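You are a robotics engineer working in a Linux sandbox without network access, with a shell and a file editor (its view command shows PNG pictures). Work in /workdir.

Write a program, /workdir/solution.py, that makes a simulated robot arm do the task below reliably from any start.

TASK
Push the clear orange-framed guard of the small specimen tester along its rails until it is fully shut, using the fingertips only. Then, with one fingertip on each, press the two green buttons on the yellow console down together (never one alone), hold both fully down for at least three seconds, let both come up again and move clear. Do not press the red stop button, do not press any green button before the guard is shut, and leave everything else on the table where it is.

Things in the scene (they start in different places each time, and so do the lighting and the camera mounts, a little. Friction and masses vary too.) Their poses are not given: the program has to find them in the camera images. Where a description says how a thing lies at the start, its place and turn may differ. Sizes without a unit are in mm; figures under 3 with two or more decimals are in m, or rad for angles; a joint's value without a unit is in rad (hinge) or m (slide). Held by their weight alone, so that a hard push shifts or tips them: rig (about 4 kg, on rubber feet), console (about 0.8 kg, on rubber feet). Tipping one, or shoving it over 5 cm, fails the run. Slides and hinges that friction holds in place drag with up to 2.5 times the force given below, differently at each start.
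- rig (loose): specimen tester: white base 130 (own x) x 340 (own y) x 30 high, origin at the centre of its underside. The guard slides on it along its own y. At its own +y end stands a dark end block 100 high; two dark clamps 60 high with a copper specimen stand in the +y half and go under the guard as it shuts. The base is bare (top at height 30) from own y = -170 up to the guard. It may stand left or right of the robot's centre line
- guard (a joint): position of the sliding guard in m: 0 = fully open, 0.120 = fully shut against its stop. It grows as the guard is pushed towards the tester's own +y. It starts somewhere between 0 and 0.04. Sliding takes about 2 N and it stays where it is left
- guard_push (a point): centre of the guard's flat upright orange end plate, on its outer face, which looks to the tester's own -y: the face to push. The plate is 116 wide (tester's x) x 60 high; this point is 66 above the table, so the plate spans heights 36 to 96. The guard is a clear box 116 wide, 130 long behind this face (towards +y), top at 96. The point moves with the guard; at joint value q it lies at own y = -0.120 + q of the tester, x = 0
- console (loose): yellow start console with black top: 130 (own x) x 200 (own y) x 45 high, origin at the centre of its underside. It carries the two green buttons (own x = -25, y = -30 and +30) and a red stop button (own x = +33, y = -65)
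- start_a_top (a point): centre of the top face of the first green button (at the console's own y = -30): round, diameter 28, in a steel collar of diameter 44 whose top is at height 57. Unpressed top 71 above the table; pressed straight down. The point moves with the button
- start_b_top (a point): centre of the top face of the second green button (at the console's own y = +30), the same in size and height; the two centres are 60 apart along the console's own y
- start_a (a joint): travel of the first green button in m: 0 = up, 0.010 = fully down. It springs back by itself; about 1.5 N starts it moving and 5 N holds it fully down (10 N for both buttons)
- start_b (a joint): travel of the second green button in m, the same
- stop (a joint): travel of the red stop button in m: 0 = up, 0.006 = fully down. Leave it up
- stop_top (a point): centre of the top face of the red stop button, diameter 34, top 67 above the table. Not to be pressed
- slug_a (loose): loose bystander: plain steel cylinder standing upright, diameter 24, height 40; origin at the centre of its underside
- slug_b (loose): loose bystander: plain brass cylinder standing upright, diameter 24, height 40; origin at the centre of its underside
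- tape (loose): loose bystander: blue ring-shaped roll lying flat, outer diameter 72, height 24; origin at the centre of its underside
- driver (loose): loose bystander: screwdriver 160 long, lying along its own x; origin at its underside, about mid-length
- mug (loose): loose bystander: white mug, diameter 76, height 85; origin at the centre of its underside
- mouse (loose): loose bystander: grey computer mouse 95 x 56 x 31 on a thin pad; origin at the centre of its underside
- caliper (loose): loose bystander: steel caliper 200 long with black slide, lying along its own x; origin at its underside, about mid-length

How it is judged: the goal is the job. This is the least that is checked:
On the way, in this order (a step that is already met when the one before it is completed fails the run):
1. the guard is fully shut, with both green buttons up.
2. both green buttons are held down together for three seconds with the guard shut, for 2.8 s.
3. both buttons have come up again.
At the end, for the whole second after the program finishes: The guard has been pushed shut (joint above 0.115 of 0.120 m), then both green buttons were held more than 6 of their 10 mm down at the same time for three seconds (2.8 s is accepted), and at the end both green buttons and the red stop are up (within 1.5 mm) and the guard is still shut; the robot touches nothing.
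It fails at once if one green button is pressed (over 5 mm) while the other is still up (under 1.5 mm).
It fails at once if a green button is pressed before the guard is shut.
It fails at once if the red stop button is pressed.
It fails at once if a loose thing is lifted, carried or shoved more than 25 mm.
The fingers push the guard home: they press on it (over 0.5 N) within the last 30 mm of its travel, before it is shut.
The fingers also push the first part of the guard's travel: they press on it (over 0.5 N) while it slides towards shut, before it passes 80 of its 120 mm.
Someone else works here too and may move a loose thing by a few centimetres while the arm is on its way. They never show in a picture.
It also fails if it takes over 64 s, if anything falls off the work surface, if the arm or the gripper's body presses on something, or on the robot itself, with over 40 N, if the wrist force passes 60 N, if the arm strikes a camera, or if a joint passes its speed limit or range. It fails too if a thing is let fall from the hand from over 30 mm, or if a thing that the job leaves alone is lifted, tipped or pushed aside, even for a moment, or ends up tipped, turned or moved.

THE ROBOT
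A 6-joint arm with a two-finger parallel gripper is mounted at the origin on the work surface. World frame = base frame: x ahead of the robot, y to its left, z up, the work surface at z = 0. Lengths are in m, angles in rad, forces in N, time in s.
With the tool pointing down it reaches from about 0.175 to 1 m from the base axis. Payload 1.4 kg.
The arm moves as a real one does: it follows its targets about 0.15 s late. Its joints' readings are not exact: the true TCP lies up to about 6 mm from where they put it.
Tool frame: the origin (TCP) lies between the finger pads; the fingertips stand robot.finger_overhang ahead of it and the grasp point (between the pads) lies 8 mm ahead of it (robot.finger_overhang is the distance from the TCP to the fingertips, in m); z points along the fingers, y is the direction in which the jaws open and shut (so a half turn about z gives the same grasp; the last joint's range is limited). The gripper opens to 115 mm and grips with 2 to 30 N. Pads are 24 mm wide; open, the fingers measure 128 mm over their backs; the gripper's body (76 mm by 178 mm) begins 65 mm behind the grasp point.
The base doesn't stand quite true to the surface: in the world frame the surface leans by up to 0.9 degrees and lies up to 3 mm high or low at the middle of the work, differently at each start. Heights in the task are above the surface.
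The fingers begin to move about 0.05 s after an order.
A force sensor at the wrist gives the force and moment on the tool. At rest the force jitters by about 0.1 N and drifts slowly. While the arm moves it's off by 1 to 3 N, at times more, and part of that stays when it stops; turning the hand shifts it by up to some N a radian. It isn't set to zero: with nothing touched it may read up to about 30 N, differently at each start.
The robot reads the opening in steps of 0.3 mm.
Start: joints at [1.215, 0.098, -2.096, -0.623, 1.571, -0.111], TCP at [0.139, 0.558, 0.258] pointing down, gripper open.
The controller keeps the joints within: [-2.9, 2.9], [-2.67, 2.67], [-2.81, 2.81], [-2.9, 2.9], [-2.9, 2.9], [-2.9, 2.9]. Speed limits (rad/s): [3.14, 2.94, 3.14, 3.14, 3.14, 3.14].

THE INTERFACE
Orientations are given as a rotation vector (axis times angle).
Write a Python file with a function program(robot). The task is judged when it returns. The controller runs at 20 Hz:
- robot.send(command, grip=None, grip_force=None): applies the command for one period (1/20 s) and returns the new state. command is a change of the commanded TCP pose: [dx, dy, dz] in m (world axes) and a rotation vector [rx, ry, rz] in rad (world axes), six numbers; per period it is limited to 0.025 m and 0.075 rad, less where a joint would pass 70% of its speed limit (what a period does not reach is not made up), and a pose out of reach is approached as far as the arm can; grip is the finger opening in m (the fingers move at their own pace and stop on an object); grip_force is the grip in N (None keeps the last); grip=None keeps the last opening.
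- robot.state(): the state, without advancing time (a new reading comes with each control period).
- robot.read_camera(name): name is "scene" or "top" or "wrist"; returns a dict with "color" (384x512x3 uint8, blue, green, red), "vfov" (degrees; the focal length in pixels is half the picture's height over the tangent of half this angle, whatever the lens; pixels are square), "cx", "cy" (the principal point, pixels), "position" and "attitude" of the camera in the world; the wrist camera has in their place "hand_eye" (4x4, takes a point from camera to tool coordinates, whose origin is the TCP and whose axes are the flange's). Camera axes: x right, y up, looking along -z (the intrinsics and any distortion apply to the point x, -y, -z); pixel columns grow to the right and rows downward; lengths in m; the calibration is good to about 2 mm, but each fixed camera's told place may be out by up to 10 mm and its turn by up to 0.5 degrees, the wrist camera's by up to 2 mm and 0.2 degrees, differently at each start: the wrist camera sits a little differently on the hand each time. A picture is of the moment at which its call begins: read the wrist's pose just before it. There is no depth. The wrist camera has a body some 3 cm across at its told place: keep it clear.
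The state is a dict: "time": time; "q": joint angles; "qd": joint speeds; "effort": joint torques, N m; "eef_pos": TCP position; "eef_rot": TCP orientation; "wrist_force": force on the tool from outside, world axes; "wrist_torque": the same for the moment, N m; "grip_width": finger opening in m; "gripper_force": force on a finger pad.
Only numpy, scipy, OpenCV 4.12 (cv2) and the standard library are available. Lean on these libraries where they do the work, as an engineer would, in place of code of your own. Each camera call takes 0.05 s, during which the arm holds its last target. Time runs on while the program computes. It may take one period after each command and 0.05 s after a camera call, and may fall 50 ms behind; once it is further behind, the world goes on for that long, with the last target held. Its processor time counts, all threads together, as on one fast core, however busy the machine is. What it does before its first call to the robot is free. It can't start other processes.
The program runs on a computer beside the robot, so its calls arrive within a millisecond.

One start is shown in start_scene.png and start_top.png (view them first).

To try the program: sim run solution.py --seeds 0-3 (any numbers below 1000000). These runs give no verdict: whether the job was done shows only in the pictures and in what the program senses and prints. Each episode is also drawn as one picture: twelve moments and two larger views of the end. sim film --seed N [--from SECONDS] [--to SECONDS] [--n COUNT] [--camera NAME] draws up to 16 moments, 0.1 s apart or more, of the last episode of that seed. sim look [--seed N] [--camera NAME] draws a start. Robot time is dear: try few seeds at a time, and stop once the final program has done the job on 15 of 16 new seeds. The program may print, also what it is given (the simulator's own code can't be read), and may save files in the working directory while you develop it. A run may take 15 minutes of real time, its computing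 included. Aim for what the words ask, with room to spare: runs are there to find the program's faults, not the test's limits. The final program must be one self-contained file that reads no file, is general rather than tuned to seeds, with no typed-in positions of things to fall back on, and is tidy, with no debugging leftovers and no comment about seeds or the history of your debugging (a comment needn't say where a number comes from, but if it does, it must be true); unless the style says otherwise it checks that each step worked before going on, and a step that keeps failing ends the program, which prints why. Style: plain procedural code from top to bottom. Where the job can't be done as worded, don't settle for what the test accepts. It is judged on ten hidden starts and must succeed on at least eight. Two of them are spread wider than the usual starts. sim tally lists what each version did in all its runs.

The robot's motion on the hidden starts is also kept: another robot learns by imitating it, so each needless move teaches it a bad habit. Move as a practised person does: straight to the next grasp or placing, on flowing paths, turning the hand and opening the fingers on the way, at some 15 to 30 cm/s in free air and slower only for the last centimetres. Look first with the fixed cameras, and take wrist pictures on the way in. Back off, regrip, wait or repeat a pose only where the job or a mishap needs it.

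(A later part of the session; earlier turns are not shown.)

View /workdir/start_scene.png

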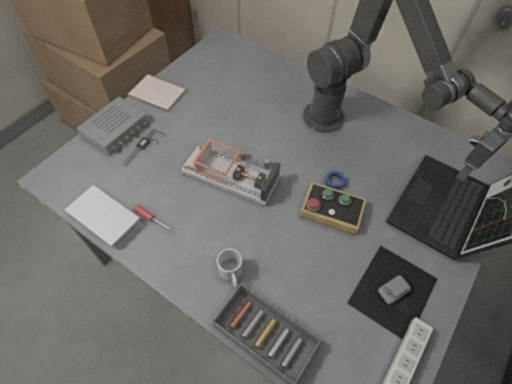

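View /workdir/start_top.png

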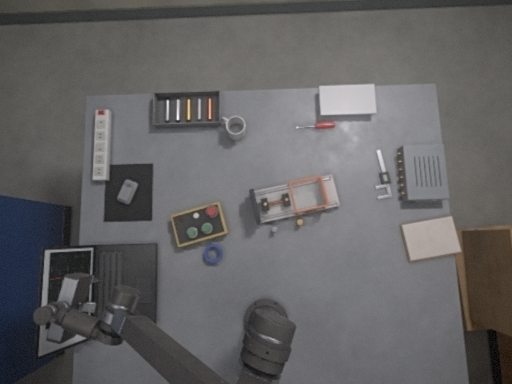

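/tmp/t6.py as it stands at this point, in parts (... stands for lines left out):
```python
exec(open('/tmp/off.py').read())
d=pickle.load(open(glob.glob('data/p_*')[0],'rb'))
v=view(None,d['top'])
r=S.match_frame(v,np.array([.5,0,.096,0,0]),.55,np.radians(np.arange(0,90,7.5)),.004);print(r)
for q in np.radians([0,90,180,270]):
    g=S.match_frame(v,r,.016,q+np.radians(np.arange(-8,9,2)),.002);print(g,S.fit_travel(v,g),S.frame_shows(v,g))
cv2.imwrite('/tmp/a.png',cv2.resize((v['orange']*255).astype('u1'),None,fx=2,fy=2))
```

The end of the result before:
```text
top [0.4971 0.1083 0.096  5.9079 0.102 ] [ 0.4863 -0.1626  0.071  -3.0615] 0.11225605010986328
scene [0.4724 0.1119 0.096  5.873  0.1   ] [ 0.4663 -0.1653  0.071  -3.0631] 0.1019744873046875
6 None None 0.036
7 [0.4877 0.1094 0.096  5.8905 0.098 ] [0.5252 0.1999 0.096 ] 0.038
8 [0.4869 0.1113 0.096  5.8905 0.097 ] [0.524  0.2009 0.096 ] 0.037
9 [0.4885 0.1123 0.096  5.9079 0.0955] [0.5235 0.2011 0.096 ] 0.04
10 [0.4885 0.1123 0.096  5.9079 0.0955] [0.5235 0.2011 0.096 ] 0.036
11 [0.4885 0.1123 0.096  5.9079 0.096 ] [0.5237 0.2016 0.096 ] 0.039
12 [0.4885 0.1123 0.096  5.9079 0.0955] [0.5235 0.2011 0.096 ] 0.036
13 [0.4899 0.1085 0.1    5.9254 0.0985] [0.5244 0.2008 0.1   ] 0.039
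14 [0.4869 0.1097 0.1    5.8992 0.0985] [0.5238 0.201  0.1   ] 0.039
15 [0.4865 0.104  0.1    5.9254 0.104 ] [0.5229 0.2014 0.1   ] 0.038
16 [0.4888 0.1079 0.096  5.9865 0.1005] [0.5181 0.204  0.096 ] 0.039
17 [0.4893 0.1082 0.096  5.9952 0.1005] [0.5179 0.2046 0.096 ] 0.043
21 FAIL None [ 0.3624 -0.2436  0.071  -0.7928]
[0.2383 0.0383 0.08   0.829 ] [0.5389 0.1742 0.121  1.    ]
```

```bash
cd /workdir; cat > /tmp/t6.py <<'E'
exec(open('/tmp/off.py').read())
d=pickle.load(open(glob.glob('data/p_*')[0],'rb'))
c=dict(d['top']);c['color']=cv2.imread('pics/look_21.png');v=view(None,c)
r=S.match_frame(v,S.turned(np.array([.5,0,.096,0,0]),np.arange(0,90,7.5)),.55,.004);print(r)
for q in [0,90,180,270]:
    g=S.match_frame(v,S.turned(r,q+np.arange(-8,9,2)),.016,.002);print(g,[(round(S.fit_travel(v,k)[0],2),S.frame_shows(v,k)) for k in S.turned(g,np.arange(-4.5,5,1.5))])
cv2.imwrite('/tmp/a.png',cv2.resize(np.hstack([c['color'][120:240,180:300],cv2.cvtColor((v['orange']*255).astype('u1')[120:240,180:300],8)]),None,fx=6,fy=6))
E
python3 /tmp/t6.py
```

View /tmp/a.png

```text
[ 0.5961 -0.0027  0.096   0.9163  0.    ]
[0.5826 0.0031 0.096  0.8465 0.    ] [(np.float32(0.07), np.True_), (np.float32(0.07), np.False_), (np.float32(0.07), np.False_), (np.float32(0.07), np.False_), (np.float32(0.07), np.False_), (np.float32(0.07), np.False_), (np.float32(0.07), np.True_)]
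[0.5858 0.0911 0.096  2.4173 0.    ] [(np.float32(0.09), np.True_), (np.float32(0.1), np.True_), (np.float32(0.1), np.True_), (np.float32(0.1), np.True_), (np.float32(0.1), np.True_), (np.float32(0.1), np.True_), (np.float32(0.1), np.True_)]
[0.4929 0.0765 0.096  4.0579 0.    ] [(np.float32(0.06), np.True_), (np.float32(0.06), np.False_), (np.float32(0.07), np.False_), (np.float32(0.07), np.False_), (np.float32(0.07), np.False_), (np.float32(0.07), np.True_), (np.float32(0.07), np.False_)]
[ 0.4983 -0.0078  0.096   5.5589  0.    ] [(np.float32(0.12), np.True_), (np.float32(0.15), np.True_), (np.float32(0.19), np.True_), (np.float32(0.18), np.True_), (np.float32(0.15), np.True_), (np.float32(0.12), np.True_), (np.float32(0.08), np.True_)]
```

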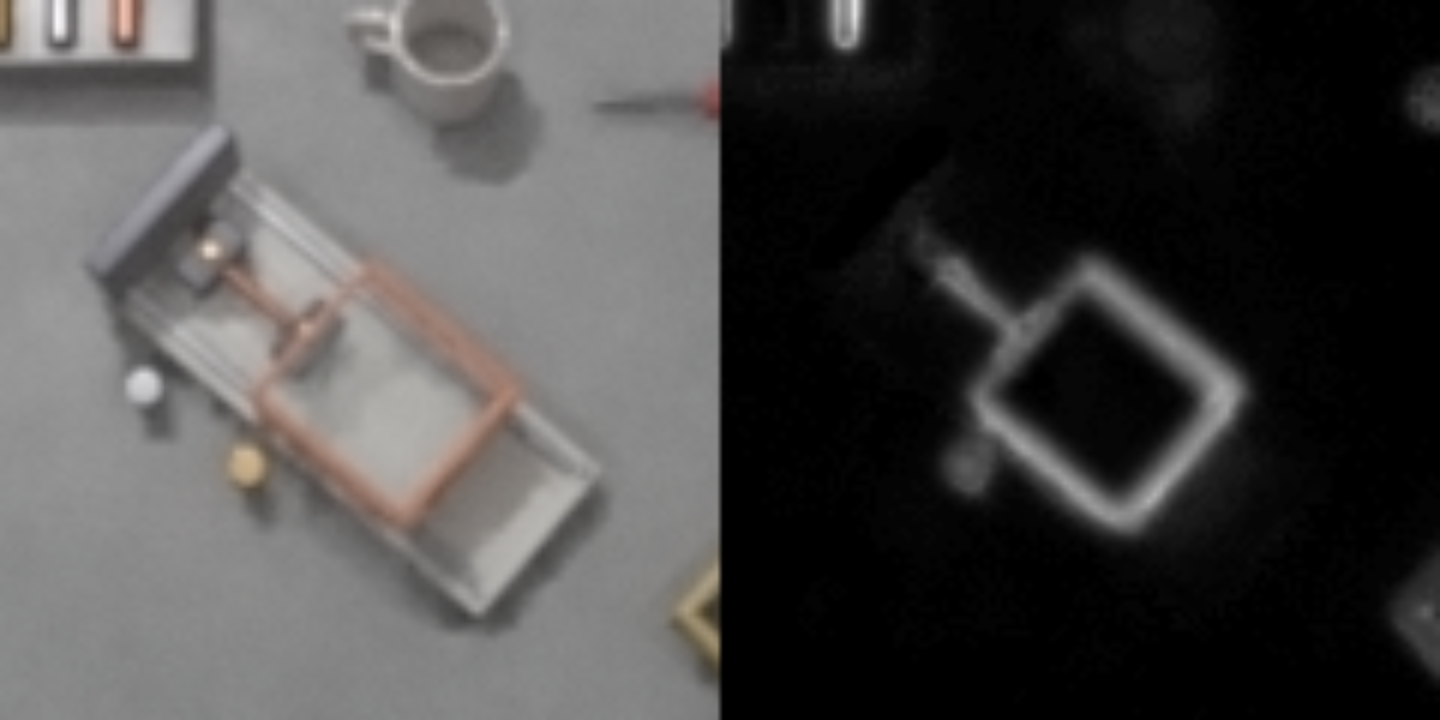

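```bash
cd /workdir; python3 - <<'E'
s=open('solution.py').read()
a=s.index('    shows = np.median(sample(view, "orange"');b=s.index('def fit_travel')
s=s[:a]+'''    window = grid([-0.035, -0.02, 0.02, 0.035], [0.05, 0.07, 0.09, 0.11], [0])
    clear = np.median(sample(view, "orange", to_world(guard, window)))
    shows = np.median(sample(view, "orange", to_world(guard, bars)), axis=0) > clear + 0.2
    return shows[0] and shows.sum() >= 3


'''+s[b:]
a=s.index('    knobs = mean("brass"');b=s.index('    return score.max()')
s=s[:a]+'''    knobs = grid([0], CLAMP_YS, [KNOB_TOP])
    light, dark = base + mean("grey", knobs), clamps + np.maximum(block, clamps)
    specimen_ys = np.linspace(CLAMP_YS[0] + 0.02, CLAMP_YS[1] - 0.02, 5)
    copper = (mean("orange", grid([0], specimen_ys, [SPECIMEN_HEIGHT]))
              - mean("orange", grid([-0.022, 0.022], specimen_ys, [SPECIMEN_HEIGHT])))
    score = (light - dark) / (light + dark + 1) + mean("brass", knobs) + 0.3 * copper
'''+s[b:]
s=s.replace("CLAMP_TOP, KNOB_TOP, CLAMP_YS = 0.060, 0.071, (0.034, 0.118)","CLAMP_TOP, KNOB_TOP, SPECIMEN_HEIGHT, CLAMP_YS = 0.060, 0.071, 0.048, (0.034, 0.118)")
s=s.replace("How well the clamps and the end block fit","How well clamps, specimen and end block fit")
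s=s.replace("""        if min(sides) > 0.012 and max(sides) < 0.05 and in_view(view, view["origin"] + 1.0 * rays + 0 * UP):
            discs.append((rays[0], green[int(centre[1] + 0.5), int(centre[0] + 0.5)], min(sides)))""","""        whole = hull.min() > 0 and np.all(hull.max(axis=0) < np.array(green.shape[::-1]) - 1)
        if whole and min(sides) > min_width and max(sides) < 0.05:
            discs.append((rays[0], green[round(centre[1]), round(centre[0])]))""")
s=s.replace("def green_discs(view):","def green_discs(view, min_width):").replace("""    discs = [disc for disc in green_discs(view) if disc[2] > min_width]
    for (a, green_a, _), (b, green_b, _) in combinations(discs, 2):""","""    for (a, green_a), (b, green_b) in combinations(green_discs(view, min_width), 2):""")
s=s.replace("arm[\"tip\"][2] > max(target[2] + 0.015, 0)","arm[\"tip\"][2] > target[2] + 0.015")
open('solution.py','w').write(s)
E
python3 /tmp/t5.py | tail -3
cat > wrap.txt <<'E'


import pickle as _pk, time as _tm
_program = program
class _Rec:
    def __init__(s, r): s.r=r; s.finger_overhang=r.finger_overhang; s.log=[]; s.pics=[]; s.ev=[]
    def state(s): return s.r.state()
    def send(s, c, **k):
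        st=s.r.send(c, **k); s.log.append((s.phase, np.array(c), st)); return st
    def read_camera(s, n):
        st=s.r.state(); c=s.r.read_camera(n); s.pics.append((s.phase, n, st, c)); return c
def program(robot):
    r=_Rec(robot); r.phase='look'; G=globals()
    def wrap(name, phase):
        f=G[name]
        def g(*a, **k):
            if phase: r.phase=name
            out=f(*a, **k); r.ev.append((robot.state()['time'], name, None if out is None else out if isinstance(out,str) else np.array(out), len(r.pics)-1)); return out
        G[name]=g
    for n in ('approach','push_guard','press_buttons','withdraw'): wrap(n, True)
    for n in ('find_guard','find_buttons','track_guard','track_buttons'): wrap(n, False)
    try: _program(r)
    finally:
        r.phase='end'; r.read_camera('top'); r.read_camera('scene')
        _pk.dump((r.log,r.pics,r.ev), open('data/r_%d.pkl'%(_tm.time()*1000),'wb'))
E
cat > go.sh <<'E'
cd /workdir; mkdir -p data/old; mv data/r_* data/old 2>/dev/null; cat solution.py wrap.txt > dev.py; sim run dev.py --seeds $1
E
cat > /tmp/an.py <<'E'
exec(open('/tmp/off.py').read())
from scipy.spatial.transform import Rotation as Rot
np.set_printoptions(precision=2,suppress=True,linewidth=170)
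fs=sorted(glob.glob('/workdir/data/r_*'))
def tip(s): return s['eef_pos']+Rot.from_rotvec(s['eef_rot']).apply([0,0,.019])
for k,f in enumerate(fs):
    if len(sys.argv)>2 and str(k) not in sys.argv[2].split(','): continue
    log,pics,ev=pickle.load(open(f,'rb'));print('=====',k)
    if 'e' in sys.argv[1]:
        for t,n,o,i in ev:
            ex=''
            if n=='track_guard' and o is not None: ex=(o[:3]+S.forward(o)*o[4])*1e3
            print('%.2f'%t,n,o if o is None or isinstance(o,str) else o*np.array([1e3,1e3,1e3,57.3,1e3])[:len(o)],ex,'tip',(tip(pics[i][2])*1e3).round())
    if 'l' in sys.argv[1]:
        prev=log[0][2];ph=None
        for p,c,s in log:
            if p!=ph: F0=np.r_[prev['wrist_force'],prev['wrist_torque']];ph=p
            print('%.2f'%s['time'],p[:5],tip(s)*1e3,'v%.0f'%(np.linalg.norm(tip(s)-tip(prev))/max(s['time']-prev['time'],.01)*1e3),np.r_[s['wrist_force'],s['wrist_torque']]-F0,'%.0f'%(s['grip_width']*1e3));prev=s
E
bash go.sh 0; python3 /tmp/an.py el
```

```text
16 [0.4887 0.1081 0.096  5.9865 0.101 ] [0.5182 0.2047 0.096 ] 0.029
17 [0.4893 0.1084 0.096  5.9952 0.1005] [0.5178 0.2048 0.096 ] 0.028
[0.2978 0.0377 0.08   0.7314] [0.6605 0.174  0.121  1.    ]
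seed 0: ran (24.75 s)
  peaks (forces smoothed over 0.04 s; joint_speed as a share of its limit): {'wrist_N': 36.39, 'joint_speed': 0.31}
  printed:
    Guard shut: stop felt +3.1 mm from where it was expected.
    Buttons, try 1: they did not both stay on their stops.
    Buttons held for 3.3 s with 6.8 and 9.3 N, +1.5 mm from the expected depth.
    Done: both buttons are up again and the hand is clear.
seed 0 drawn, picture: /workdir/pics/film_3_0.png
1 run
===== 0
0.05 find_guard [495.53 108.98  96.   337.02 101.  ]  tip [139. 557. 237.]
0.05 find_buttons [ 486.27 -162.58   71.   -175.42]  tip [139. 557. 237.]
1.90 track_guard None  tip [371. 239. 213.]
2.10 track_guard None  tip [401. 196. 206.]
2.30 track_guard [488.26 109.37  96.   338.02  98.  ] [524.97 200.23  96.  ] tip [430. 152. 196.]
2.50 track_guard [487.43 111.32  96.   338.02  97.  ] [523.76 201.26  96.  ] tip [458. 109. 183.]
2.70 track_guard [489.33 108.95 100.   339.02  98.  ] [524.45 200.44 100.  ] tip [475.  75. 153.]
3.05 approach [489.21 109.14  99.56 338.9   97.95]  tip [475.  75. 153.]
5.45 push_guard None  tip [475.  75. 153.]
6.85 track_buttons None  tip [500.  -1. 187.]
7.05 track_buttons [ 483.3  -165.33   76.52 -175.23]  tip [496. -54. 186.]
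7.25 track_buttons [ 483.27 -165.62   76.76 -175.24]  tip [ 491. -107.  179.]
7.45 track_buttons [ 482.94 -165.78   76.72 -175.03]  tip [ 487. -151.  156.]
7.65 track_buttons [ 483.15 -165.69   77.55 -174.94]  tip [ 484. -162.  116.]
7.80 approach [ 483.14 -165.67   77.21 -174.99]  tip [ 484. -162.  116.]
15.55 press_buttons they did not both stay on their stops  tip [ 484. -162.  116.]
16.40 withdraw None  tip [ 484. -162.  116.]
16.45 find_buttons None  tip [ 483. -165.  158.]
16.50 find_buttons [ 467.43 -164.47   71.   -173.55]  tip [ 483. -165.  161.]
16.70 track_buttons [ 483.61 -166.03   77.69 -175.17]  tip [ 482. -165.  164.]
16.90 track_buttons [ 483.55 -166.07   77.63 -175.3 ]  tip [ 478. -165.  170.]
17.10 track_buttons [ 483.31 -166.05   77.36 -175.4 ]  tip [ 480. -166.  136.]
17.35 approach [ 483.09 -166.02   77.3  -175.35]  tip [ 480. -166.  136.]
22.45 press_buttons None  tip [ 480. -166.  136.]
23.30 withdraw None  tip [ 480. -166.  136.]
23.35 track_buttons [ 483.78 -166.19   77.37 -175.44]  tip [ 483. -165.  157.]
0.10 appro [139.08 557.13 237.3 ] v0 [0. 0. 0. 0. 0. 0.] 115
0.15 appro [139.1  557.11 237.3 ] v1 [-0.14  0.33 -0.    0.02  0.02  0.01] 112
0.20 appro [139.56 556.7  237.25] v12 [-0.67  0.77 -0.05  0.04  0.04 -0.  ] 105
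0.25 appro [140.78 555.34 237.18] v36 [-0.19  0.67 -0.13  0.05  0.04  0.01] 98
0.30 appro [142.89 552.74 237.09] v67 [-0.65  0.76  0.31  0.04  0.05  0.01] 90
0.35 appro [145.88 548.75 236.92] v100 [-0.29  2.02  0.69  0.05  0.03  0.01] 82
0.40 appro [149.74 543.42 236.72] v132 [-1.16  0.64  0.56  0.03  0.04  0.  ] 74
0.45 appro [154.53 536.89 236.54] v162 [0.09 0.77 0.75 0.05 0.05 0.  ] 66
0.50 appro [160.23 529.19 236.31] v192 [-0.41  0.69  0.48  0.03  0.02 -0.  ] 58
0.55 appro [166.79 520.37 236.01] v220 [-0.39  1.03 -1.35  0.02  0.04  0.01] 50
0.60 appro [174.04 510.53 235.55] v245 [-1.13  0.31  0.01  0.01  0.02 -0.01] 43
0.65 appro [181.7  499.99 234.96] v261 [-0.48  1.66  0.07  0.01  0.01 -0.  ] 35
0.70 appro [189.52 489.13 234.33] v268 [-1.04  0.1   0.11 -0.02  0.01 -0.01] 27
0.75 appro [197.43 478.19 233.68] v270 [-1.83 -0.97  0.89 -0.02  0.01 -0.  ] 19
0.80 appro [205.39 467.27 233.03] v271 [-0.58  0.41 -0.78 -0.05 -0.01 -0.02] 11
0.85 appro [213.34 456.39 232.35] v270 [ 0.41 -1.17  0.22 -0.03 -0.    0.01] 4
0.90 appro [221.29 445.53 231.63] v270 [-0.54 -0.76 -0.33 -0.04 -0.01 -0.01] 2
0.95 appro [229.23 434.66 230.87] v270 [-0.32 -0.93 -0.9  -0.05 -0.01 -0.02] 1
1.00 appro [237.15 423.79 230.08] v270 [ 0.72  0.33 -0.87 -0.09 -0.   -0.01] 1
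1.05 appro [245.05 412.91 229.25] v269 [ 0.45  0.3   0.47 -0.07 -0.   -0.02] 1
1.10 appro [252.95 402.02 228.4 ] v270 [ 0.66 -0.08 -0.31 -0.1   0.01  0.  ] 1
1.15 appro [260.85 391.14 227.53] v269 [ 1.33  0.1   0.03 -0.12  0.01 -0.01] 1
1.20 appro [268.73 380.26 226.63] v269 [ 1.75  1.02 -0.44 -0.13  0.02 -0.  ] 1
1.25 appro [276.61 369.39 225.72] v269 [ 0.34  0.01  0.08 -0.16  0.01 -0.  ] 1
1.30 appro [284.47 358.51 224.76] v269 [-0.69 -0.5  -0.31 -0.17  0.01  0.  ] 1
1.35 appro [292.34 347.62 223.77] v269 [ 0.23  0.94 -1.74 -0.16  0.02 -0.01] 1
1.40 appro [300.19 336.73 222.74] v269 [ 0.96  1.27 -0.53 -0.19  0.04 -0.02] 1
1.45 appro [308.06 325.84 221.72] v269 [ 0.86 -1.83  0.   -0.21  0.03 -0.01] 1
1.50 appro [315.9  314.95 220.63] v269 [ 1.53  0.61  0.02 -0.23  0.04 -0.  ] 1
1.55 appro [323.74 304.06 219.49] v269 [ 0.89  0.33  0.47 -0.24  0.05 -0.  ] 1
1.60 appro [331.55 293.17 218.32] v269 [ 1.21  0.43  0.63 -0.24  0.07 -0.01] 1
1.65 appro [339.36 282.26 217.09] v269 [ 1.42  0.09  1.49 -0.25  0.08 -0.  ] 1
1.70 appro [347.15 271.35 215.87] v269 [ 1.25 -0.72 -0.24 -0.28  0.09  0.01] 1
1.75 appro [354.99 260.47 214.89] v269 [ 1.1   0.01 -0.26 -0.3   0.1   0.02] 1
1.80 appro [362.81 249.59 213.82] v269 [ 0.35 -0.26 -0.28 -0.3   0.12  0.02] 1
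1.85 appro [370.62 238.68 212.54] v269 [ 2.01 -1.26 -0.49 -0.3   0.12  0.01] 1
1.95 appro [386.91 215.66 209.22] v284 [ 3.52 -2.32 -0.57 -0.39  0.11  0.01] 1
2.00 appro [393.46 206.09 207.4 ] v235 [ 1.21 -1.16  0.36 -0.3   0.18  0.04] 1
2.05 appro [400.7  195.6  205.58] v257 [ 2.68 -0.79  0.41 -0.32  0.18  0.04] 1
2.15 appro [416.52 172.1  200.74] v287 [ 1.12 -1.74 -0.61 -0.42  0.16  0.03] 1
2.20 appro [422.98 162.38 198.23] v239 [-0.23 -1.79  0.15 -0.31  0.22  0.04] 1
2.25 appro [430.27 151.88 195.97] v260 [ 1.74 -1.47  1.16 -0.34  0.22  0.05] 1
2.35 appro [446.21 128.72 190.01] v287 [ 2.02 -2.54 -0.39 -0.45  0.2   0.01] 1
2.40 appro [452.25 119.16 186.43] v237 [ 1.39 -1.67 -0.71 -0.34  0.24  0.05] 1
2.45 appro [458.18 108.9  182.55] v249 [ 1.08 -0.78 -0.12 -0.36  0.26  0.04] 1
2.55 appro [469.49  87.49 170.34] v271 [ 1.71 -3.07  0.17 -0.46  0.2   0.03] 1
2.60 appro [472.59  80.17 162.22] v227 [ 1.   -3.49  0.16 -0.4   0.25  0.05] 1
2.65 appro [475.29  75.05 153.04] v217 [ 2.16 -2.71  1.17 -0.41  0.21  0.03] 1
2.75 appro [474.5   70.47 126.49] v270 [ 2.35 -1.16 -1.8  -0.39  0.25  0.05] 1
2.80 appro [471.8   70.13 113.24] v271 [ 1.64 -2.22 -2.16 -0.41  0.3   0.05] 1
2.85 appro [471.45  70.36 102.89] v207 [ 1.29 -3.11  0.19 -0.4   0.28  0.07] 1
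2.90 appro [472.29  71.36  93.96] v181 [ 1.55 -3.07  0.11 -0.4   0.26  0.06] 1
2.95 appro [473.33  73.71  85.95] v168 [ 1.63 -2.33 -0.01 -0.4   0.26  0.05] 1
3.00 appro [474.72  77.3   79.5 ] v150 [ 0.57 -3.64 -0.18 -0.41  0.25  0.06] 1
3.05 appro [476.46  81.6   75.01] v129 [ 1.08 -2.82  0.11 -0.4   0.25  0.05] 1
3.10 push_ [478.49  86.09  72.57] v110 [ 0.73  1.56 -0.4   0.01 -0.    0.01] 1
3.15 push_ [480.82  90.63  72.05] v103 [ 0.37  0.68 -0.9  -0.01  0.02 -0.  ] 1
3.20 push_ [483.55  95.59  72.82] v114 [-0.2   0.11 -0.35  0.   -0.   -0.01] 1
3.25 push_ [486.41 101.03  73.98] v125 [ 0.33  0.37  0.26  0.01 -0.02  0.01] 1
3.30 push_ [488.84 106.28  74.52] v116 [-2.4  -2.75 -1.13 -0.55  0.44  0.05] 1
3.35 push_ [491.05 111.96  74.62] v122 [-0.48 -3.74 -0.98 -0.66  0.08 -0.06] 1
3.40 push_ [493.42 117.78  74.64] v126 [-0.7  -3.13  0.14 -0.6   0.08 -0.05] 1
3.45 push_ [495.86 123.69  74.6 ] v128 [-0.96 -2.47  2.53 -0.46  0.09 -0.04] 1
3.50 push_ [498.26 129.55  74.51] v127 [-0.28 -1.87  2.15 -0.38  0.13 -0.03] 1
3.55 push_ [500.46 135.24  74.25] v122 [ 0.06 -3.2   1.89 -0.43  0.04 -0.05] 1
3.60 push_ [502.58 140.89  74.  ] v121 [-0.61 -2.51  1.74 -0.46 -0.02 -0.08] 1
3.65 push_ [504.68 146.51  73.81] v120 [-0.36 -2.78  2.07 -0.48 -0.04 -0.08] 1
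3.70 push_ [506.79 152.13  73.69] v120 [ 0.24 -3.19  2.71 -0.49 -0.08 -0.08] 1
3.75 push_ [508.86 157.73  73.56] v119 [ 0.43 -2.81  2.15 -0.49 -0.1  -0.11] 1
3.80 push_ [510.85 163.33  73.37] v119 [ 0.85 -3.15  2.76 -0.51 -0.11 -0.1 ] 1
3.85 push_ [512.84 168.78  73.21] v116 [ 1.14 -2.78  2.43 -0.49 -0.1  -0.1 ] 1
3.90 push_ [514.71 173.83  73.1 ] v108 [ 0.77 -2.83  1.41 -0.45 -0.12 -0.09] 1
3.95 push_ [516.32 178.17  72.99] v93 [ 0.55 -1.88  1.8  -0.45 -0.09 -0.09] 1
4.00 push_ [517.54 181.62  72.87] v73 [ 0.07 -1.66  1.79 -0.41 -0.12 -0.1 ] 1
4.05 push_ [518.35 184.06  72.76] v52 [ 0.85 -2.    1.8  -0.4  -0.14 -0.08] 1
4.10 push_ [518.77 185.49  72.68] v30 [ 0.96 -2.26  1.58 -0.42 -0.17 -0.09] 1
4.15 push_ [518.93 186.22  72.63] v15 [ 1.06 -2.31  1.38 -0.46 -0.19 -0.12] 1
4.20 push_ [519.01 186.62  72.62] v8 [ 1.48 -2.51  1.28 -0.5  -0.22 -0.13] 1
4.25 push_ [519.14 186.95  72.66] v7 [ 1.47 -2.62  0.78 -0.53 -0.23 -0.14] 1
4.30 push_ [519.3  187.34  72.67] v8 [ 1.35 -2.54  0.54 -0.53 -0.2  -0.13] 1
4.35 push_ [519.49 187.8   72.67] v10 [ 1.05 -2.62  0.14 -0.51 -0.15 -0.11] 1
4.40 push_ [519.72 188.32  72.69] v11 [ 0.54 -2.21  0.44 -0.51 -0.13 -0.11] 1
4.45 push_ [519.94 188.86  72.68] v12 [ 0.93 -2.08  0.23 -0.51 -0.13 -0.11] 1
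4.50 push_ [520.18 189.4   72.69] v12 [ 0.87 -2.25  0.48 -0.5  -0.11 -0.11] 1
4.55 push_ [520.4  189.94  72.71] v12 [ 1.02 -1.97  0.48 -0.49 -0.13 -0.1 ] 1
4.60 push_ [520.6  190.46  72.7 ] v11 [ 0.96 -2.1   0.5  -0.49 -0.12 -0.08] 1
4.65 push_ [520.81 190.96  72.71] v11 [ 0.97 -2.22  0.37 -0.49 -0.12 -0.11] 1
4.70 push_ [521.   191.46  72.72] v11 [ 0.68 -2.4   0.53 -0.52 -0.14 -0.12] 1
4.75 push_ [521.2  191.93  72.72] v10 [ 0.78 -2.63  0.66 -0.52 -0.14 -0.1 ] 1
4.80 push_ [521.39 192.43  72.73] v11 [ 0.88 -2.37  0.14 -0.52 -0.15 -0.12] 1
4.85 push_ [521.59 192.9   72.74] v10 [ 1.01 -2.62  0.17 -0.52 -0.15 -0.11] 1
4.90 push_ [521.77 193.38  72.75] v10 [ 1.11 -2.41  0.32 -0.52 -0.16 -0.1 ] 1
4.95 push_ [521.97 193.84  72.76] v10 [ 1.12 -2.2   0.21 -0.51 -0.16 -0.13] 1
5.00 push_ [522.15 194.32  72.76] v10 [ 1.08 -2.46  0.3  -0.53 -0.15 -0.12] 1
5.05 push_ [522.35 194.79  72.76] v10 [ 0.93 -2.47  0.24 -0.52 -0.17 -0.12] 1
5.10 push_ [522.54 195.25  72.78] v10 [ 0.8  -2.4  -0.02 -0.54 -0.15 -0.13] 1
5.15 push_ [522.72 195.73  72.77] v10 [ 0.61 -2.55 -0.07 -0.52 -0.16 -0.1 ] 1
5.20 push_ [522.92 196.18  72.79] v10 [ 1.   -2.74  0.02 -0.55 -0.18 -0.12] 1
5.25 push_ [523.1  196.65  72.79] v10 [ 1.07 -3.    0.37 -0.54 -0.2  -0.13] 1
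5.30 push_ [523.29 197.09  72.79] v10 [ 0.99 -3.19  0.44 -0.69 -0.12 -0.14] 1
5.35 push_ [523.43 197.19  72.69] v4 [-2.31 -6.36  4.5  -1.09  0.38 -0.06] 1
5.40 push_ [523.51 197.25  72.62] v2 [-5.25 -8.89  7.2  -1.39  0.81  0.03] 1
5.45 push_ [523.55 197.31  72.59] v2 [ -7.25 -11.25   9.93  -1.66   1.12   0.1 ] 1
5.50 appro [523.57 197.32  72.58] v1 [-0.62 -0.4   0.24 -0.05  0.11  0.03] 1
5.55 appro [523.57 197.29  72.58] v1 [0.15 1.14 0.33 0.2  0.01 0.01] 1
5.60 appro [523.42 197.13  72.67] v5 [ 6.17  7.19 -6.33  0.99 -1.   -0.16] 1
5.65 appro [522.58 196.48  72.87] v22 [ 7.1  12.64 -9.94  1.71 -1.14 -0.11] 1
5.70 appro [521.01 194.16  73.56] v58 [  7.55  12.1  -10.3    1.69  -1.13  -0.09] 1
5.75 appro [519.07 191.16  76.02] v87 [  7.65  11.55 -10.52   1.65  -1.14  -0.08] 1
5.80 appro [517.3  188.23  80.8 ] v118 [  7.84  11.7  -10.59   1.67  -1.11  -0.09] 1
5.85 appro [516.07 185.87  87.92] v152 [  7.53  11.51 -11.01   1.66  -1.13  -0.09] 1
5.90 appro [515.41 184.02  97.09] v188 [ 7.39 10.48 -9.74  1.66 -1.12 -0.08] 1
5.95 appro [515.06 182.63 107.99] v220 [ 8.93 11.95 -9.57  1.69 -1.15 -0.09] 4
6.00 appro [514.62 181.41 120.17] v245 [ 8.62 13.01 -9.44  1.68 -1.14 -0.1 ] 10
6.05 appro [514.55 179.4  133.39] v267 [ 7.54 12.88 -9.88  1.74 -1.14 -0.09] 18
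6.10 appro [514.87 175.11 146.65] v279 [ 8.04 13.77 -8.93  1.78 -1.15 -0.11] 25
6.15 appro [515.17 167.72 158.34] v277 [ 7.01 13.3  -8.46  1.79 -1.16 -0.09] 33
6.20 appro [515.02 157.64 167.27] v269 [ 7.14 12.6  -8.69  1.77 -1.16 -0.09] 41
6.25 appro [514.44 145.84 173.45] v267 [ 6.52 11.9  -8.93  1.75 -1.16 -0.1 ] 49
6.30 appro [513.3  133.09 177.26] v267 [ 6.3  10.91 -9.44  1.73 -1.16 -0.1 ] 52
6.35 appro [511.83 119.88 179.52] v270 [ 6.81 11.87 -8.93  1.74 -1.17 -0.1 ] 53
6.40 appro [510.32 106.53 181.06] v270 [  7.12  12.45 -10.87   1.76  -1.18  -0.09] 53
6.45 appro [508.92  93.14 182.33] v271 [  7.36  12.77 -10.4    1.74  -1.19  -0.11] 53
6.50 appro [507.66  79.73 183.5 ] v270 [  5.9   11.98 -10.73   1.78  -1.19  -0.1 ] 53
6.55 appro [506.53  66.31 184.63] v270 [  5.97  11.06 -10.47   1.79  -1.19  -0.09] 53
6.60 appro [505.41  52.88 185.61] v270 [  6.87  11.75 -10.44   1.79  -1.2   -0.1 ] 53
6.65 appro [504.23  39.48 186.36] v270 [  8.66  12.03 -10.2    1.79  -1.23  -0.1 ] 53
6.70 appro [502.86  26.09 186.75] v269 [ 9.48 12.18 -8.83  1.82 -1.23 -0.12] 53
6.75 appro [501.42  12.71 186.87] v269 [ 7.67 11.99 -9.85  1.8  -1.23 -0.11] 53
6.80 appro [500.08  -0.67 186.87] v269 [  7.19  12.11 -10.42   1.84  -1.24  -0.11] 53
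6.90 appro [497.73 -28.77 186.56] v282 [ 6.82 11.65 -8.55  1.78 -1.24 -0.1 ] 53
6.95 appro [496.83 -40.56 186.55] v236 [ 7.24 13.19 -9.29  1.89 -1.26 -0.09] 53
7.00 appro [495.83 -53.53 186.18] v260 [ 7.69 13.16 -9.14  1.89 -1.26 -0.1 ] 53
7.10 appro [493.36 -81.91 183.29] v286 [ 8.01 12.18 -9.04  1.83 -1.26 -0.1 ] 53
7.15 appro [492.14 -93.75 181.28] v241 [ 8.37 14.29 -8.47  1.93 -1.27 -0.1 ] 53
7.20 appro [ 490.83 -106.73  178.99] v265 [ 6.88 12.91 -9.45  1.93 -1.26 -0.1 ] 53
7.30 appro [ 488.61 -133.62  170.36] v283 [  7.23  11.66 -10.26   1.83  -1.26  -0.1 ] 53
7.35 appro [ 487.55 -143.09  164.01] v229 [ 8.29 12.28 -8.75  1.89 -1.26 -0.11] 53
7.40 appro [ 487.38 -150.99  156.39] v220 [ 7.23 12.7  -8.03  1.89 -1.28 -0.11] 53
7.50 appro [ 485.83 -160.09  134.97] v233 [  7.35  12.43 -10.18   1.89  -1.29  -0.11] 53
7.55 appro [ 484.09 -161.44  124.42] v216 [  8.1   12.94 -10.91   1.92  -1.29  -0.09] 53
7.60 appro [ 483.64 -162.45  115.76] v175 [  7.4   12.95 -10.83   1.92  -1.27  -0.1 ] 53
7.70 appro [ 483.41 -163.39  100.31] v155 [  7.38  13.17 -11.15   1.93  -1.29  -0.11] 53
7.75 appro [ 482.84 -163.28   94.15] v124 [  6.75  13.   -10.25   1.94  -1.3   -0.11] 53
7.80 appro [ 482.9  -163.4    89.63] v91 [  7.72  13.34 -10.24   1.95  -1.28  -0.1 ] 53
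7.85 press [ 483.05 -163.61   86.24] v68 [ 0.13 -0.43  0.06 -0.02  0.01  0.  ] 53
7.90 press [ 483.11 -163.79   84.04] v44 [-0.29 -0.01  0.14 -0.01  0.   -0.01] 53
7.95 press [ 483.46 -164.12   82.9 ] v25 [-0.38 -0.35  0.23 -0.02  0.02  0.  ] 53
8.00 press [ 483.96 -164.5    82.11] v20 [-0.48 -0.62  0.34 -0.02  0.01 -0.  ] 53
8.05 press [ 484.31 -164.79   81.06] v23 [-0.22 -0.18  0.05 -0.02 -0.   -0.  ] 53
8.10 press [ 484.38 -164.95   79.51] v31 [-0.   -0.34  0.65 -0.01 -0.   -0.01] 53
8.15 press [ 484.25 -164.99   77.6 ] v38 [-0.7  -0.78  0.26 -0.02 -0.02 -0.  ] 53
8.20 press [ 484.07 -164.98   75.63] v39 [-0.49  0.08  3.06  0.06 -0.04 -0.02] 53
8.25 press [ 484.09 -165.     74.08] v31 [-0.91  0.63  4.38  0.27  0.14  0.  ] 53
8.30 press [ 484.09 -165.     72.87] v24 [-0.21  0.77  5.02  0.26  0.04 -0.  ] 53
8.35 press [ 484.09 -164.99   72.05] v16 [-1.01  0.73  6.01  0.33  0.07 -0.  ] 53
8.40 press [ 484.09 -164.99   71.48] v11 [-1.16  1.22  6.21  0.35  0.15 -0.02] 53
< truncated lines 197-311 >
...  5.68 14.69  1.28  0.92  0.  ] 53
14.20 press [ 484.52 -165.21   65.88] v1 [-5.45  5.71 15.6   1.35  1.02 -0.  ] 53
14.25 press [ 484.54 -165.22   65.87] v0 [-5.68  5.66 16.21  1.36  1.04 -0.02] 53
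14.30 press [ 484.55 -165.21   65.88] v0 [-5.86  5.05 16.06  1.21  1.09 -0.01] 53
14.35 press [ 484.54 -165.17   65.86] v1 [-6.39  3.96 16.07  1.04  1.18 -0.01] 53
14.40 press [ 484.54 -165.17   65.85] v0 [-5.65  2.9  16.19  0.87  1.07 -0.03] 53
14.45 press [ 484.54 -165.16   65.8 ] v1 [-5.93  2.95 17.1   0.84  1.07 -0.02] 53
14.50 press [ 484.57 -165.2    65.77] v1 [-7.23  4.14 19.81  0.92  1.36 -0.03] 53
14.55 press [ 484.59 -165.22   65.72] v1 [-8.91  5.08 22.66  1.01  1.66 -0.03] 53
14.60 press [ 484.62 -165.24   65.69] v1 [-10.22   6.22  25.06   1.09   1.89  -0.02] 53
14.65 press [ 484.62 -165.25   65.68] v0 [-10.56   6.26  25.28   1.11   1.94  -0.01] 53
14.70 press [ 484.61 -165.25   65.7 ] v0 [-10.02   6.05  24.18   1.06   1.86  -0.02] 53
14.75 press [ 484.6  -165.26   65.69] v0 [-9.53  7.11 23.87  1.3   1.75 -0.02] 53
14.80 press [ 484.6  -165.28   65.72] v1 [-9.35  7.79 22.48  1.49  1.71 -0.  ] 53
14.85 press [ 484.57 -165.26   65.75] v1 [-7.97  6.92 19.97  1.44  1.46 -0.01] 53
14.90 press [ 484.56 -165.23   65.81] v1 [-6.24  5.63 16.99  1.34  1.11 -0.  ] 53
14.95 press [ 484.52 -165.22   65.84] v1 [-5.14  5.12 15.43  1.26  0.92 -0.  ] 53
15.00 press [ 484.52 -165.21   65.86] v0 [-4.97  5.01 15.26  1.22  0.91 -0.01] 53
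15.05 press [ 484.53 -165.21   65.87] v0 [-4.87  5.01 15.42  1.23  0.91 -0.01] 53
15.10 press [ 484.54 -165.2    65.88] v0 [-5.09  4.54 15.39  1.09  0.95 -0.01] 53
15.15 press [ 484.52 -165.17   65.84] v1 [-5.03  3.03 15.71  0.83  0.86 -0.01] 53
15.20 press [ 484.52 -165.17   65.8 ] v1 [-5.07  2.57 16.55  0.8   0.91 -0.03] 53
15.25 press [ 484.54 -165.19   65.77] v1 [-6.16  3.64 18.78  0.86  1.13 -0.02] 53
15.30 press [ 484.56 -165.2    65.75] v1 [-7.12  4.1  20.1   0.87  1.31 -0.03] 53
15.35 press [ 484.56 -165.21   65.75] v0 [-6.97  4.26 19.86  0.84  1.28 -0.03] 53
15.40 press [ 484.55 -165.22   65.77] v0 [-6.52  4.46 18.82  0.75  1.18 -0.03] 53
15.45 press [ 484.55 -165.21   65.78] v0 [-5.98  4.44 18.03  0.69  1.1  -0.03] 53
15.50 press [ 484.54 -165.21   65.78] v0 [-5.92  4.29 17.92  0.73  1.09 -0.01] 53
15.55 press [ 484.54 -165.24   65.78] v1 [-5.7   5.49 17.4   1.    1.02 -0.03] 53
15.60 withd [ 484.54 -165.25   65.82] v1 [ 0.21  0.45 -1.51  0.18 -0.    0.02] 53
15.65 withd [ 484.5  -165.22   65.83] v1 [ 2.68 -0.83 -3.88  0.   -0.47 -0.  ] 53
15.70 withd [ 484.45 -165.2    66.25] v8 [ 5.2  -1.81 -8.01 -0.2  -0.98  0.03] 53
15.75 withd [ 484.39 -165.18   67.65] v28 [ 8.98 -3.38 -9.59 -0.46 -1.6   0.01] 53
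15.80 withd [ 484.32 -165.18   70.52] v57 [ 10.88  -3.82 -11.68  -0.67  -2.03   0.  ] 53
15.85 withd [ 483.81 -165.31   74.74] v85 [  8.94  -5.56 -14.73  -0.96  -1.6    0.02] 53
15.90 withd [ 482.35 -165.02   79.76] v105 [  5.67  -5.69 -18.56  -0.99  -0.99   0.03] 53
15.95 withd [ 481.41 -164.56   86.66] v139 [  5.39  -5.46 -18.35  -1.01  -1.01   0.02] 53
16.00 withd [ 481.04 -164.38   95.44] v176 [  5.17  -5.9  -16.98  -1.    -1.02   0.03] 53
16.05 withd [ 481.26 -164.48  105.53] v202 [  5.71  -6.91 -17.4   -1.02  -0.99   0.02] 53
16.10 withd [ 481.84 -164.76  115.98] v209 [  6.24  -6.18 -17.2   -1.02  -1.01   0.01] 53
16.15 withd [ 482.48 -165.08  125.92] v199 [  6.31  -5.93 -17.64  -1.02  -1.03   0.02] 53
16.20 withd [ 482.92 -165.3   134.74] v177 [  5.41  -6.63 -17.72  -1.03  -1.02   0.02] 53
16.25 withd [ 483.11 -165.38  142.25] v150 [  5.97  -6.8  -17.04  -1.03  -1.01   0.02] 53
16.30 withd [ 483.15 -165.4   148.55] v126 [  5.74  -6.74 -17.21  -1.02  -1.02   0.03] 53
16.35 withd [ 483.11 -165.39  153.73] v104 [  5.7   -6.57 -17.03  -1.02  -1.01   0.04] 53
16.40 withd [ 483.08 -165.36  157.89] v83 [  4.68  -6.57 -16.69  -1.01  -1.01   0.02] 53
16.55 appro [ 483.3  -165.48  163.88] v40 [ 0.77  0.71 -0.34  0.01 -0.02  0.  ] 53
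16.60 appro [ 482.99 -165.34  163.82] v7 [ 0.84  0.35 -0.5  -0.02 -0.03  0.01] 53
16.65 appro [ 482.35 -165.03  163.88] v14 [ 0.94  0.48 -0.87 -0.01 -0.02 -0.01] 53
16.75 appro [ 478.91 -164.24  167.68] v52 [ 0.48  0.73 -0.62  0.   -0.01 -0.01] 53
16.80 appro [ 477.67 -164.25  170.43] v60 [ 0.79  0.82  0.55 -0.01  0.01  0.01] 53
16.85 appro [ 477.89 -164.64  170.33] v9 [ 0.65  0.44  1.03  0.01  0.02 -0.  ] 53
16.95 appro [ 479.93 -165.73  156.82] v137 [ 1.2  -0.35 -0.25 -0.01 -0.02 -0.  ] 53
17.00 appro [ 479.76 -165.58  146.25] v211 [ 0.45  0.36 -0.61  0.01  0.03 -0.01] 53
17.05 appro [ 480.47 -165.7   135.92] v207 [ 1.44 -0.37  0.04  0.01 -0.02  0.02] 53
17.15 appro [ 481.48 -165.65  115.29] v207 [ 0.69  1.33 -0.07 -0.   -0.04 -0.  ] 53
17.20 appro [ 481.11 -165.32  106.85] v169 [ 1.11 -0.06 -1.48  0.    0.01  0.  ] 53
17.25 appro [ 481.53 -165.39  100.35] v130 [ 0.61  0.37 -0.32  0.01  0.    0.01] 53
17.30 appro [ 482.   -165.51   94.77] v112 [-0.01  0.76 -0.73 -0.   -0.02  0.  ] 53
17.35 appro [ 482.19 -165.53   89.9 ] v97 [ 0.76  0.38 -1.35 -0.01 -0.02  0.01] 53
17.40 press [ 482.21 -165.44   86.09] v76 [-0.35  0.15  0.21 -0.03 -0.   -0.01] 53
17.45 press [ 482.33 -165.39   83.75] v47 [-0.24  0.07  0.11 -0.    0.02  0.  ] 53
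17.50 press [ 482.79 -165.48   82.59] v25 [-0.06  0.22  0.64 -0.    0.02  0.01] 53
17.55 press [ 483.38 -165.64   81.85] v19 [ 0.09  0.49  0.38  0.    0.01 -0.01] 53
17.60 press [ 483.82 -165.74   80.89] v21 [ 0.    0.32  0.37  0.    0.01 -0.01] 53
17.65 press [ 484.05 -165.78   79.47] v29 [ 0.14  0.47  0.58 -0.    0.02 -0.01] 53
17.70 press [ 484.07 -165.73   77.69] v36 [-0.51  0.19  0.94  0.    0.01  0.01] 53
17.75 press [ 483.93 -165.63   75.75] v39 [-0.17  0.1   3.25 -0.02 -0.05 -0.01] 53
17.80 press [ 483.98 -165.64   74.22] v30 [-1.01  0.71  5.14  0.12  0.21 -0.01] 53
17.85 press [ 483.97 -165.63   73.01] v24 [-0.53  0.75  5.24  0.06  0.12 -0.  ] 53
17.90 press [ 483.98 -165.61   72.19] v16 [-0.89  0.87  6.02  0.08  0.18 -0.02] 53
17.95 press [ 483.99 -165.62   71.63] v11 [-1.34  1.07  6.74  0.11  0.24 -0.02] 53
18.00 press [ 484.02 -165.62   71.2 ] v9 [-1.99  1.2   6.94  0.16  0.36 -0.02] 53
18.05 press [ 484.01 -165.63   70.77] v8 [-2.15  1.01  7.36  0.18  0.42 -0.02] 53
18.10 press [ 484.02 -165.63   70.36] v8 [-2.4   0.99  7.5   0.21  0.45 -0.02] 53
18.15 press [ 484.01 -165.62   69.88] v10 [-2.65  1.18  7.76  0.22  0.47 -0.01] 53
18.20 press [ 484.03 -165.62   69.42] v9 [-2.91  1.04  7.83  0.24  0.52 -0.01] 53
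18.25 press [ 484.02 -165.6    68.93] v10 [-3.35  1.11  8.38  0.25  0.55 -0.03] 53
18.30 press [ 484.04 -165.62   68.45] v9 [-2.8   1.35  8.88  0.29  0.6  -0.01] 53
18.35 press [ 484.03 -165.6    67.95] v10 [-3.24  1.45  9.2   0.28  0.63 -0.02] 53
18.40 press [ 484.05 -165.61   67.48] v10 [-3.46  1.7   9.52  0.31  0.68 -0.01] 53
18.45 press [ 484.04 -165.61   66.99] v10 [-4.    1.67  9.88  0.33  0.69 -0.01] 53
18.50 press [ 484.05 -165.61   66.52] v9 [-4.11  1.65 10.18  0.33  0.74 -0.01] 53
18.55 press [ 484.06 -165.6    66.03] v10 [-4.33  2.02 10.86  0.36  0.78 -0.03] 53
18.60 press [ 484.19 -165.66   65.77] v6 [-11.03   4.39  22.32   1.15   2.09   0.05] 53
18.65 press [ 484.35 -165.72   65.66] v4 [-12.92   5.35  27.07   1.45   2.5    0.11] 53
18.70 press [ 484.58 -165.8    65.65] v5 [-13.13   4.7   28.7    1.4    2.59   0.13] 53
18.75 press [ 484.62 -165.8    65.62] v1 [-14.05   3.46  30.28   1.16   2.74   0.1 ] 53
18.80 press [ 484.65 -165.78   65.61] v1 [-14.9    3.06  31.5    0.94   2.88   0.08] 53
18.85 press [ 484.66 -165.81   65.56] v1 [-16.09   3.8   34.24   0.92   3.1    0.07] 53
18.90 press [ 484.65 -165.83   65.58] v1 [-15.13   4.13  32.35   0.76   2.94   0.08] 53
18.95 press [ 484.62 -165.83   65.65] v1 [-12.66   3.92  27.66   0.52   2.42   0.07] 53
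19.00 press [ 484.59 -165.82   65.71] v1 [-9.93  2.63 23.17  0.24  1.88  0.03] 53
19.05 press [ 484.58 -165.82   65.76] v1 [-8.86  2.65 21.26  0.21  1.71  0.03] 53
19.10 press [ 484.56 -165.84   65.75] v1 [-8.14  3.95 20.46  0.48  1.57  0.05] 53
19.15 press [ 484.55 -165.82   65.79] v1 [-7.45  3.65 17.55  0.58  1.44  0.06] 53
19.20 press [ 484.51 -165.79   65.87] v2 [-4.99  1.96 13.08  0.45  0.93  0.05] 53
19.25 press [ 484.5  -165.78   65.97] v2 [-4.73  1.91 12.59  0.4   0.85  0.05] 53
19.30 press [ 484.51 -165.78   66.03] v1 [-5.14  1.72 13.54  0.4   0.95  0.04] 53
19.35 press [ 484.52 -165.79   66.02] v0 [-5.83  1.94 14.8   0.5   1.11  0.05] 53
19.40 press [ 484.53 -165.78   66.  ] v0 [-6.76  2.14 16.05  0.61  1.28  0.04] 53
19.45 press [ 484.55 -165.78   65.99] v0 [-7.2   2.53 17.04  0.66  1.35  0.04] 53
19.50 press [ 484.55 -165.78   65.99] v0 [-7.2   2.48 17.14  0.68  1.38  0.07] 53
19.55 press [ 484.54 -165.76   65.98] v0 [-7.55  1.59 16.86  0.5   1.45  0.04] 53
19.60 press [ 484.54 -165.75   65.97] v0 [-7.42  0.7  17.18  0.33  1.46  0.03] 53
19.65 press [ 484.54 -165.73   65.94] v1 [-6.9  -0.04 17.65  0.18  1.33  0.02] 53
19.70 press [ 484.55 -165.73   65.89] v1 [-7.01 -0.18 17.87  0.22  1.37  0.02] 53
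19.75 press [ 484.55 -165.74   65.82] v2 [-7.72 -0.07 18.97  0.26  1.49  0.03] 53
19.80 press [ 484.57 -165.75   65.76] v1 [-8.56  0.8  20.86  0.32  1.65  0.04] 53
19.85 press [ 484.58 -165.78   65.7 ] v1 [-10.27   1.56  23.7    0.39   1.95   0.03] 53
19.90 press [ 484.6  -165.8    65.68] v1 [-11.31   2.45  25.3    0.43   2.12   0.04] 53
19.95 press [ 484.6 -165.8   65.7] v0 [-10.48   2.38  24.32   0.36   1.98   0.03] 53
20.00 press [ 484.57 -165.8    65.73] v1 [-9.23  2.26 22.25  0.25  1.77  0.04] 53
20.05 press [ 484.57 -165.79   65.75] v0 [-8.98  2.07 21.1   0.21  1.68  0.03] 53
20.10 press [ 484.57 -165.82   65.76] v1 [-8.33  3.16 21.21  0.47  1.59  0.03] 53
20.15 press [ 484.56 -165.82   65.77] v0 [-8.13  3.68 19.63  0.67  1.57  0.06] 53
20.20 press [ 484.53 -165.8    65.81] v1 [-6.7   2.78 16.94  0.6   1.31  0.05] 53
20.25 press [ 484.52 -165.79   65.88] v1 [-5.48  2.07 14.57  0.5   1.03  0.05] 53
20.30 press [ 484.51 -165.78   65.94] v1 [-4.98  1.87 13.92  0.44  0.96  0.05] 53
20.35 press [ 484.5  -165.77   65.97] v1 [-4.79  1.77 13.41  0.41  0.91  0.05] 53
20.40 press [ 484.52 -165.77   65.98] v0 [-4.95  1.75 13.32  0.42  0.92  0.06] 53
20.45 press [ 484.51 -165.78   65.97] v0 [-4.79  1.79 13.42  0.43  0.93  0.04] 53
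20.50 press [ 484.52 -165.78   65.97] v0 [-4.78  1.76 13.72  0.45  0.92  0.04] 53
20.55 press [ 484.5  -165.77   65.93] v1 [-5.39  1.89 14.71  0.49  1.04  0.06] 53
20.60 press [ 484.52 -165.77   65.91] v0 [-5.65  1.5  15.76  0.45  1.14  0.05] 53
20.65 press [ 484.53 -165.76   65.89] v0 [-6.1   1.09 16.26  0.4   1.19  0.05] 53
20.70 press [ 484.53 -165.75   65.89] v0 [-6.42  0.39 16.14  0.23  1.25  0.04] 53
20.75 press [ 484.54 -165.74   65.89] v0 [-6.71 -0.09 16.08  0.16  1.29  0.04] 53
20.80 press [ 484.53 -165.74   65.86] v1 [-6.18 -0.53 16.32  0.09  1.21  0.04] 53
20.85 press [ 484.54 -165.73   65.81] v1 [-6.63 -0.34 17.32  0.13  1.3   0.03] 53
20.90 press [ 484.55 -165.75   65.77] v1 [-7.83  0.66 19.07  0.19  1.51  0.04] 53
20.95 press [ 484.58 -165.78   65.75] v1 [-9.13  1.5  21.41  0.24  1.74  0.02] 53
21.00 press [ 484.59 -165.79   65.72] v1 [-10.2    2.12  23.09   0.33   1.91   0.03] 53
21.05 press [ 484.6  -165.8    65.71] v0 [-10.38   2.52  23.67   0.37   1.99   0.04] 53
21.10 press [ 484.6  -165.8    65.71] v0 [-10.48   2.62  23.74   0.35   1.98   0.05] 53
21.15 press [ 484.59 -165.82   65.71] v1 [-9.84  3.55 23.49  0.54  1.9   0.05] 53
21.20 press [ 484.58 -165.82   65.72] v0 [-9.99  4.49 22.4   0.77  1.92  0.05] 53
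21.25 press [ 484.58 -165.82   65.76] v1 [-8.73  3.91 20.17  0.78  1.72  0.07] 53
21.30 press [ 484.55 -165.8    65.81] v1 [-7.22  3.06 17.07  0.68  1.37  0.06] 53
21.35 press [ 484.53 -165.79   65.87] v1 [-6.54  2.37 16.23  0.62  1.26  0.07] 53
21.40 press [ 484.53 -165.78   65.92] v1 [-6.14  2.51 15.77  0.57  1.22  0.04] 53
21.45 press [ 484.53 -165.78   65.93] v0 [-6.02  2.25 15.64  0.57  1.19  0.04] 53
21.50 press [ 484.53 -165.79   65.93] v0 [-6.2   2.31 15.55  0.57  1.19  0.04] 53
21.55 press [ 484.52 -165.78   65.92] v0 [-6.37  2.44 15.61  0.57  1.19  0.05] 53
21.60 press [ 484.53 -165.78   65.93] v0 [-6.25  1.67 15.65  0.47  1.24  0.04] 53
21.65 press [ 484.54 -165.76   65.93] v0 [-6.6   1.42 15.54  0.36  1.3   0.04] 53
21.70 press [ 484.54 -165.75   65.92] v0 [-6.66  0.31 15.63  0.22  1.28  0.04] 53
21.75 press [ 484.53 -165.73   65.91] v1 [-6.33  0.27 15.75  0.14  1.22  0.04] 53
21.80 press [ 484.53 -165.73   65.89] v0 [-5.93 -0.27 15.95  0.08  1.18  0.03] 53
21.85 press [ 484.53 -165.74   65.85] v1 [-6.02 -0.2  16.42  0.12  1.22  0.04] 53
21.90 press [ 484.54 -165.74   65.82] v1 [-6.59 -0.05 16.68  0.15  1.28  0.04] 53
21.95 press [ 484.55 -165.75   65.8 ] v1 [-7.29  0.37 18.01  0.18  1.4   0.04] 53
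22.00 press [ 484.56 -165.75   65.77] v1 [-8.19  1.01 19.65  0.21  1.54  0.04] 53
22.05 press [ 484.58 -165.78   65.76] v1 [-8.9   1.46 20.94  0.26  1.69  0.03] 53
22.10 press [ 484.58 -165.79   65.74] v1 [-9.4   1.87 21.86  0.3   1.81  0.04] 53
22.15 press [ 484.58 -165.79   65.74] v0 [-9.55  2.02 21.68  0.3   1.8   0.04] 53
22.20 press [ 484.58 -165.78   65.74] v0 [-9.32  1.95 21.79  0.3   1.79  0.03] 53
22.25 press [ 484.57 -165.8    65.74] v0 [-9.01  2.72 21.59  0.48  1.71  0.04] 53
22.30 press [ 484.58 -165.82   65.76] v1 [-9.02  3.99 20.75  0.7   1.73  0.05] 53
22.35 press [ 484.58 -165.82   65.78] v0 [-8.65  4.07 19.51  0.78  1.67  0.05] 53
22.40 press [ 484.56 -165.81   65.81] v1 [-7.71  3.29 17.76  0.75  1.47  0.06] 53
22.45 press [ 484.54 -165.79   65.84] v1 [-6.74  2.8  16.51  0.67  1.31  0.05] 53
22.50 withd [ 484.53 -165.79   65.88] v1 [ 0.3  -0.24 -0.47 -0.06 -0.06  0.  ] 53
22.55 withd [ 484.53 -165.79   65.89] v0 [ 0.64 -0.48 -0.79 -0.08 -0.14 -0.01] 53
22.60 withd [ 484.44 -165.76   66.12] v5 [ 5.55 -2.07 -6.53 -0.59 -1.18 -0.  ] 53
22.65 withd [ 484.38 -165.73   67.43] v26 [ 8.48 -3.82 -7.63 -0.88 -1.75 -0.  ] 53
22.70 withd [ 484.33 -165.73   70.22] v56 [10.52 -4.32 -9.59 -1.03 -2.06 -0.02] 53
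22.75 withd [ 484.05 -165.61   74.45] v85 [  9.29  -3.9  -12.27  -0.94  -1.84  -0.06] 53
22.80 withd [ 482.72 -164.95   79.43] v104 [  6.15  -2.34 -17.2   -0.66  -1.27  -0.05] 53
22.85 withd [ 481.68 -164.45   86.25] v138 [  7.45  -2.06 -17.12  -0.65  -1.28  -0.07] 53
22.90 withd [ 481.23 -164.22   94.97] v175 [  6.47  -1.74 -16.06  -0.66  -1.31  -0.06] 53
22.95 withd [ 481.37 -164.29  105.  ] v201 [  5.47  -1.75 -16.02  -0.66  -1.3   -0.05] 53
23.00 withd [ 481.93 -164.57  115.43] v209 [  5.39  -2.49 -15.83  -0.66  -1.3   -0.05] 53
23.05 withd [ 482.59 -164.89  125.38] v199 [  5.59  -3.05 -14.16  -0.65  -1.31  -0.05] 53
23.10 withd [ 483.03 -165.1   134.21] v177 [  5.99  -1.69 -15.09  -0.67  -1.32  -0.05] 53
23.15 withd [ 483.23 -165.2   141.73] v151 [  6.62  -2.07 -15.05  -0.68  -1.31  -0.04] 53
23.20 withd [ 483.28 -165.22  148.03] v126 [  5.82  -2.29 -15.25  -0.67  -1.3   -0.05] 53
23.25 withd [ 483.24 -165.21  153.2 ] v104 [  6.7   -2.68 -15.15  -0.68  -1.31  -0.05] 53
23.30 withd [ 483.19 -165.19  157.35] v83 [  6.73  -2.55 -14.88  -0.65  -1.31  -0.06] 53
```

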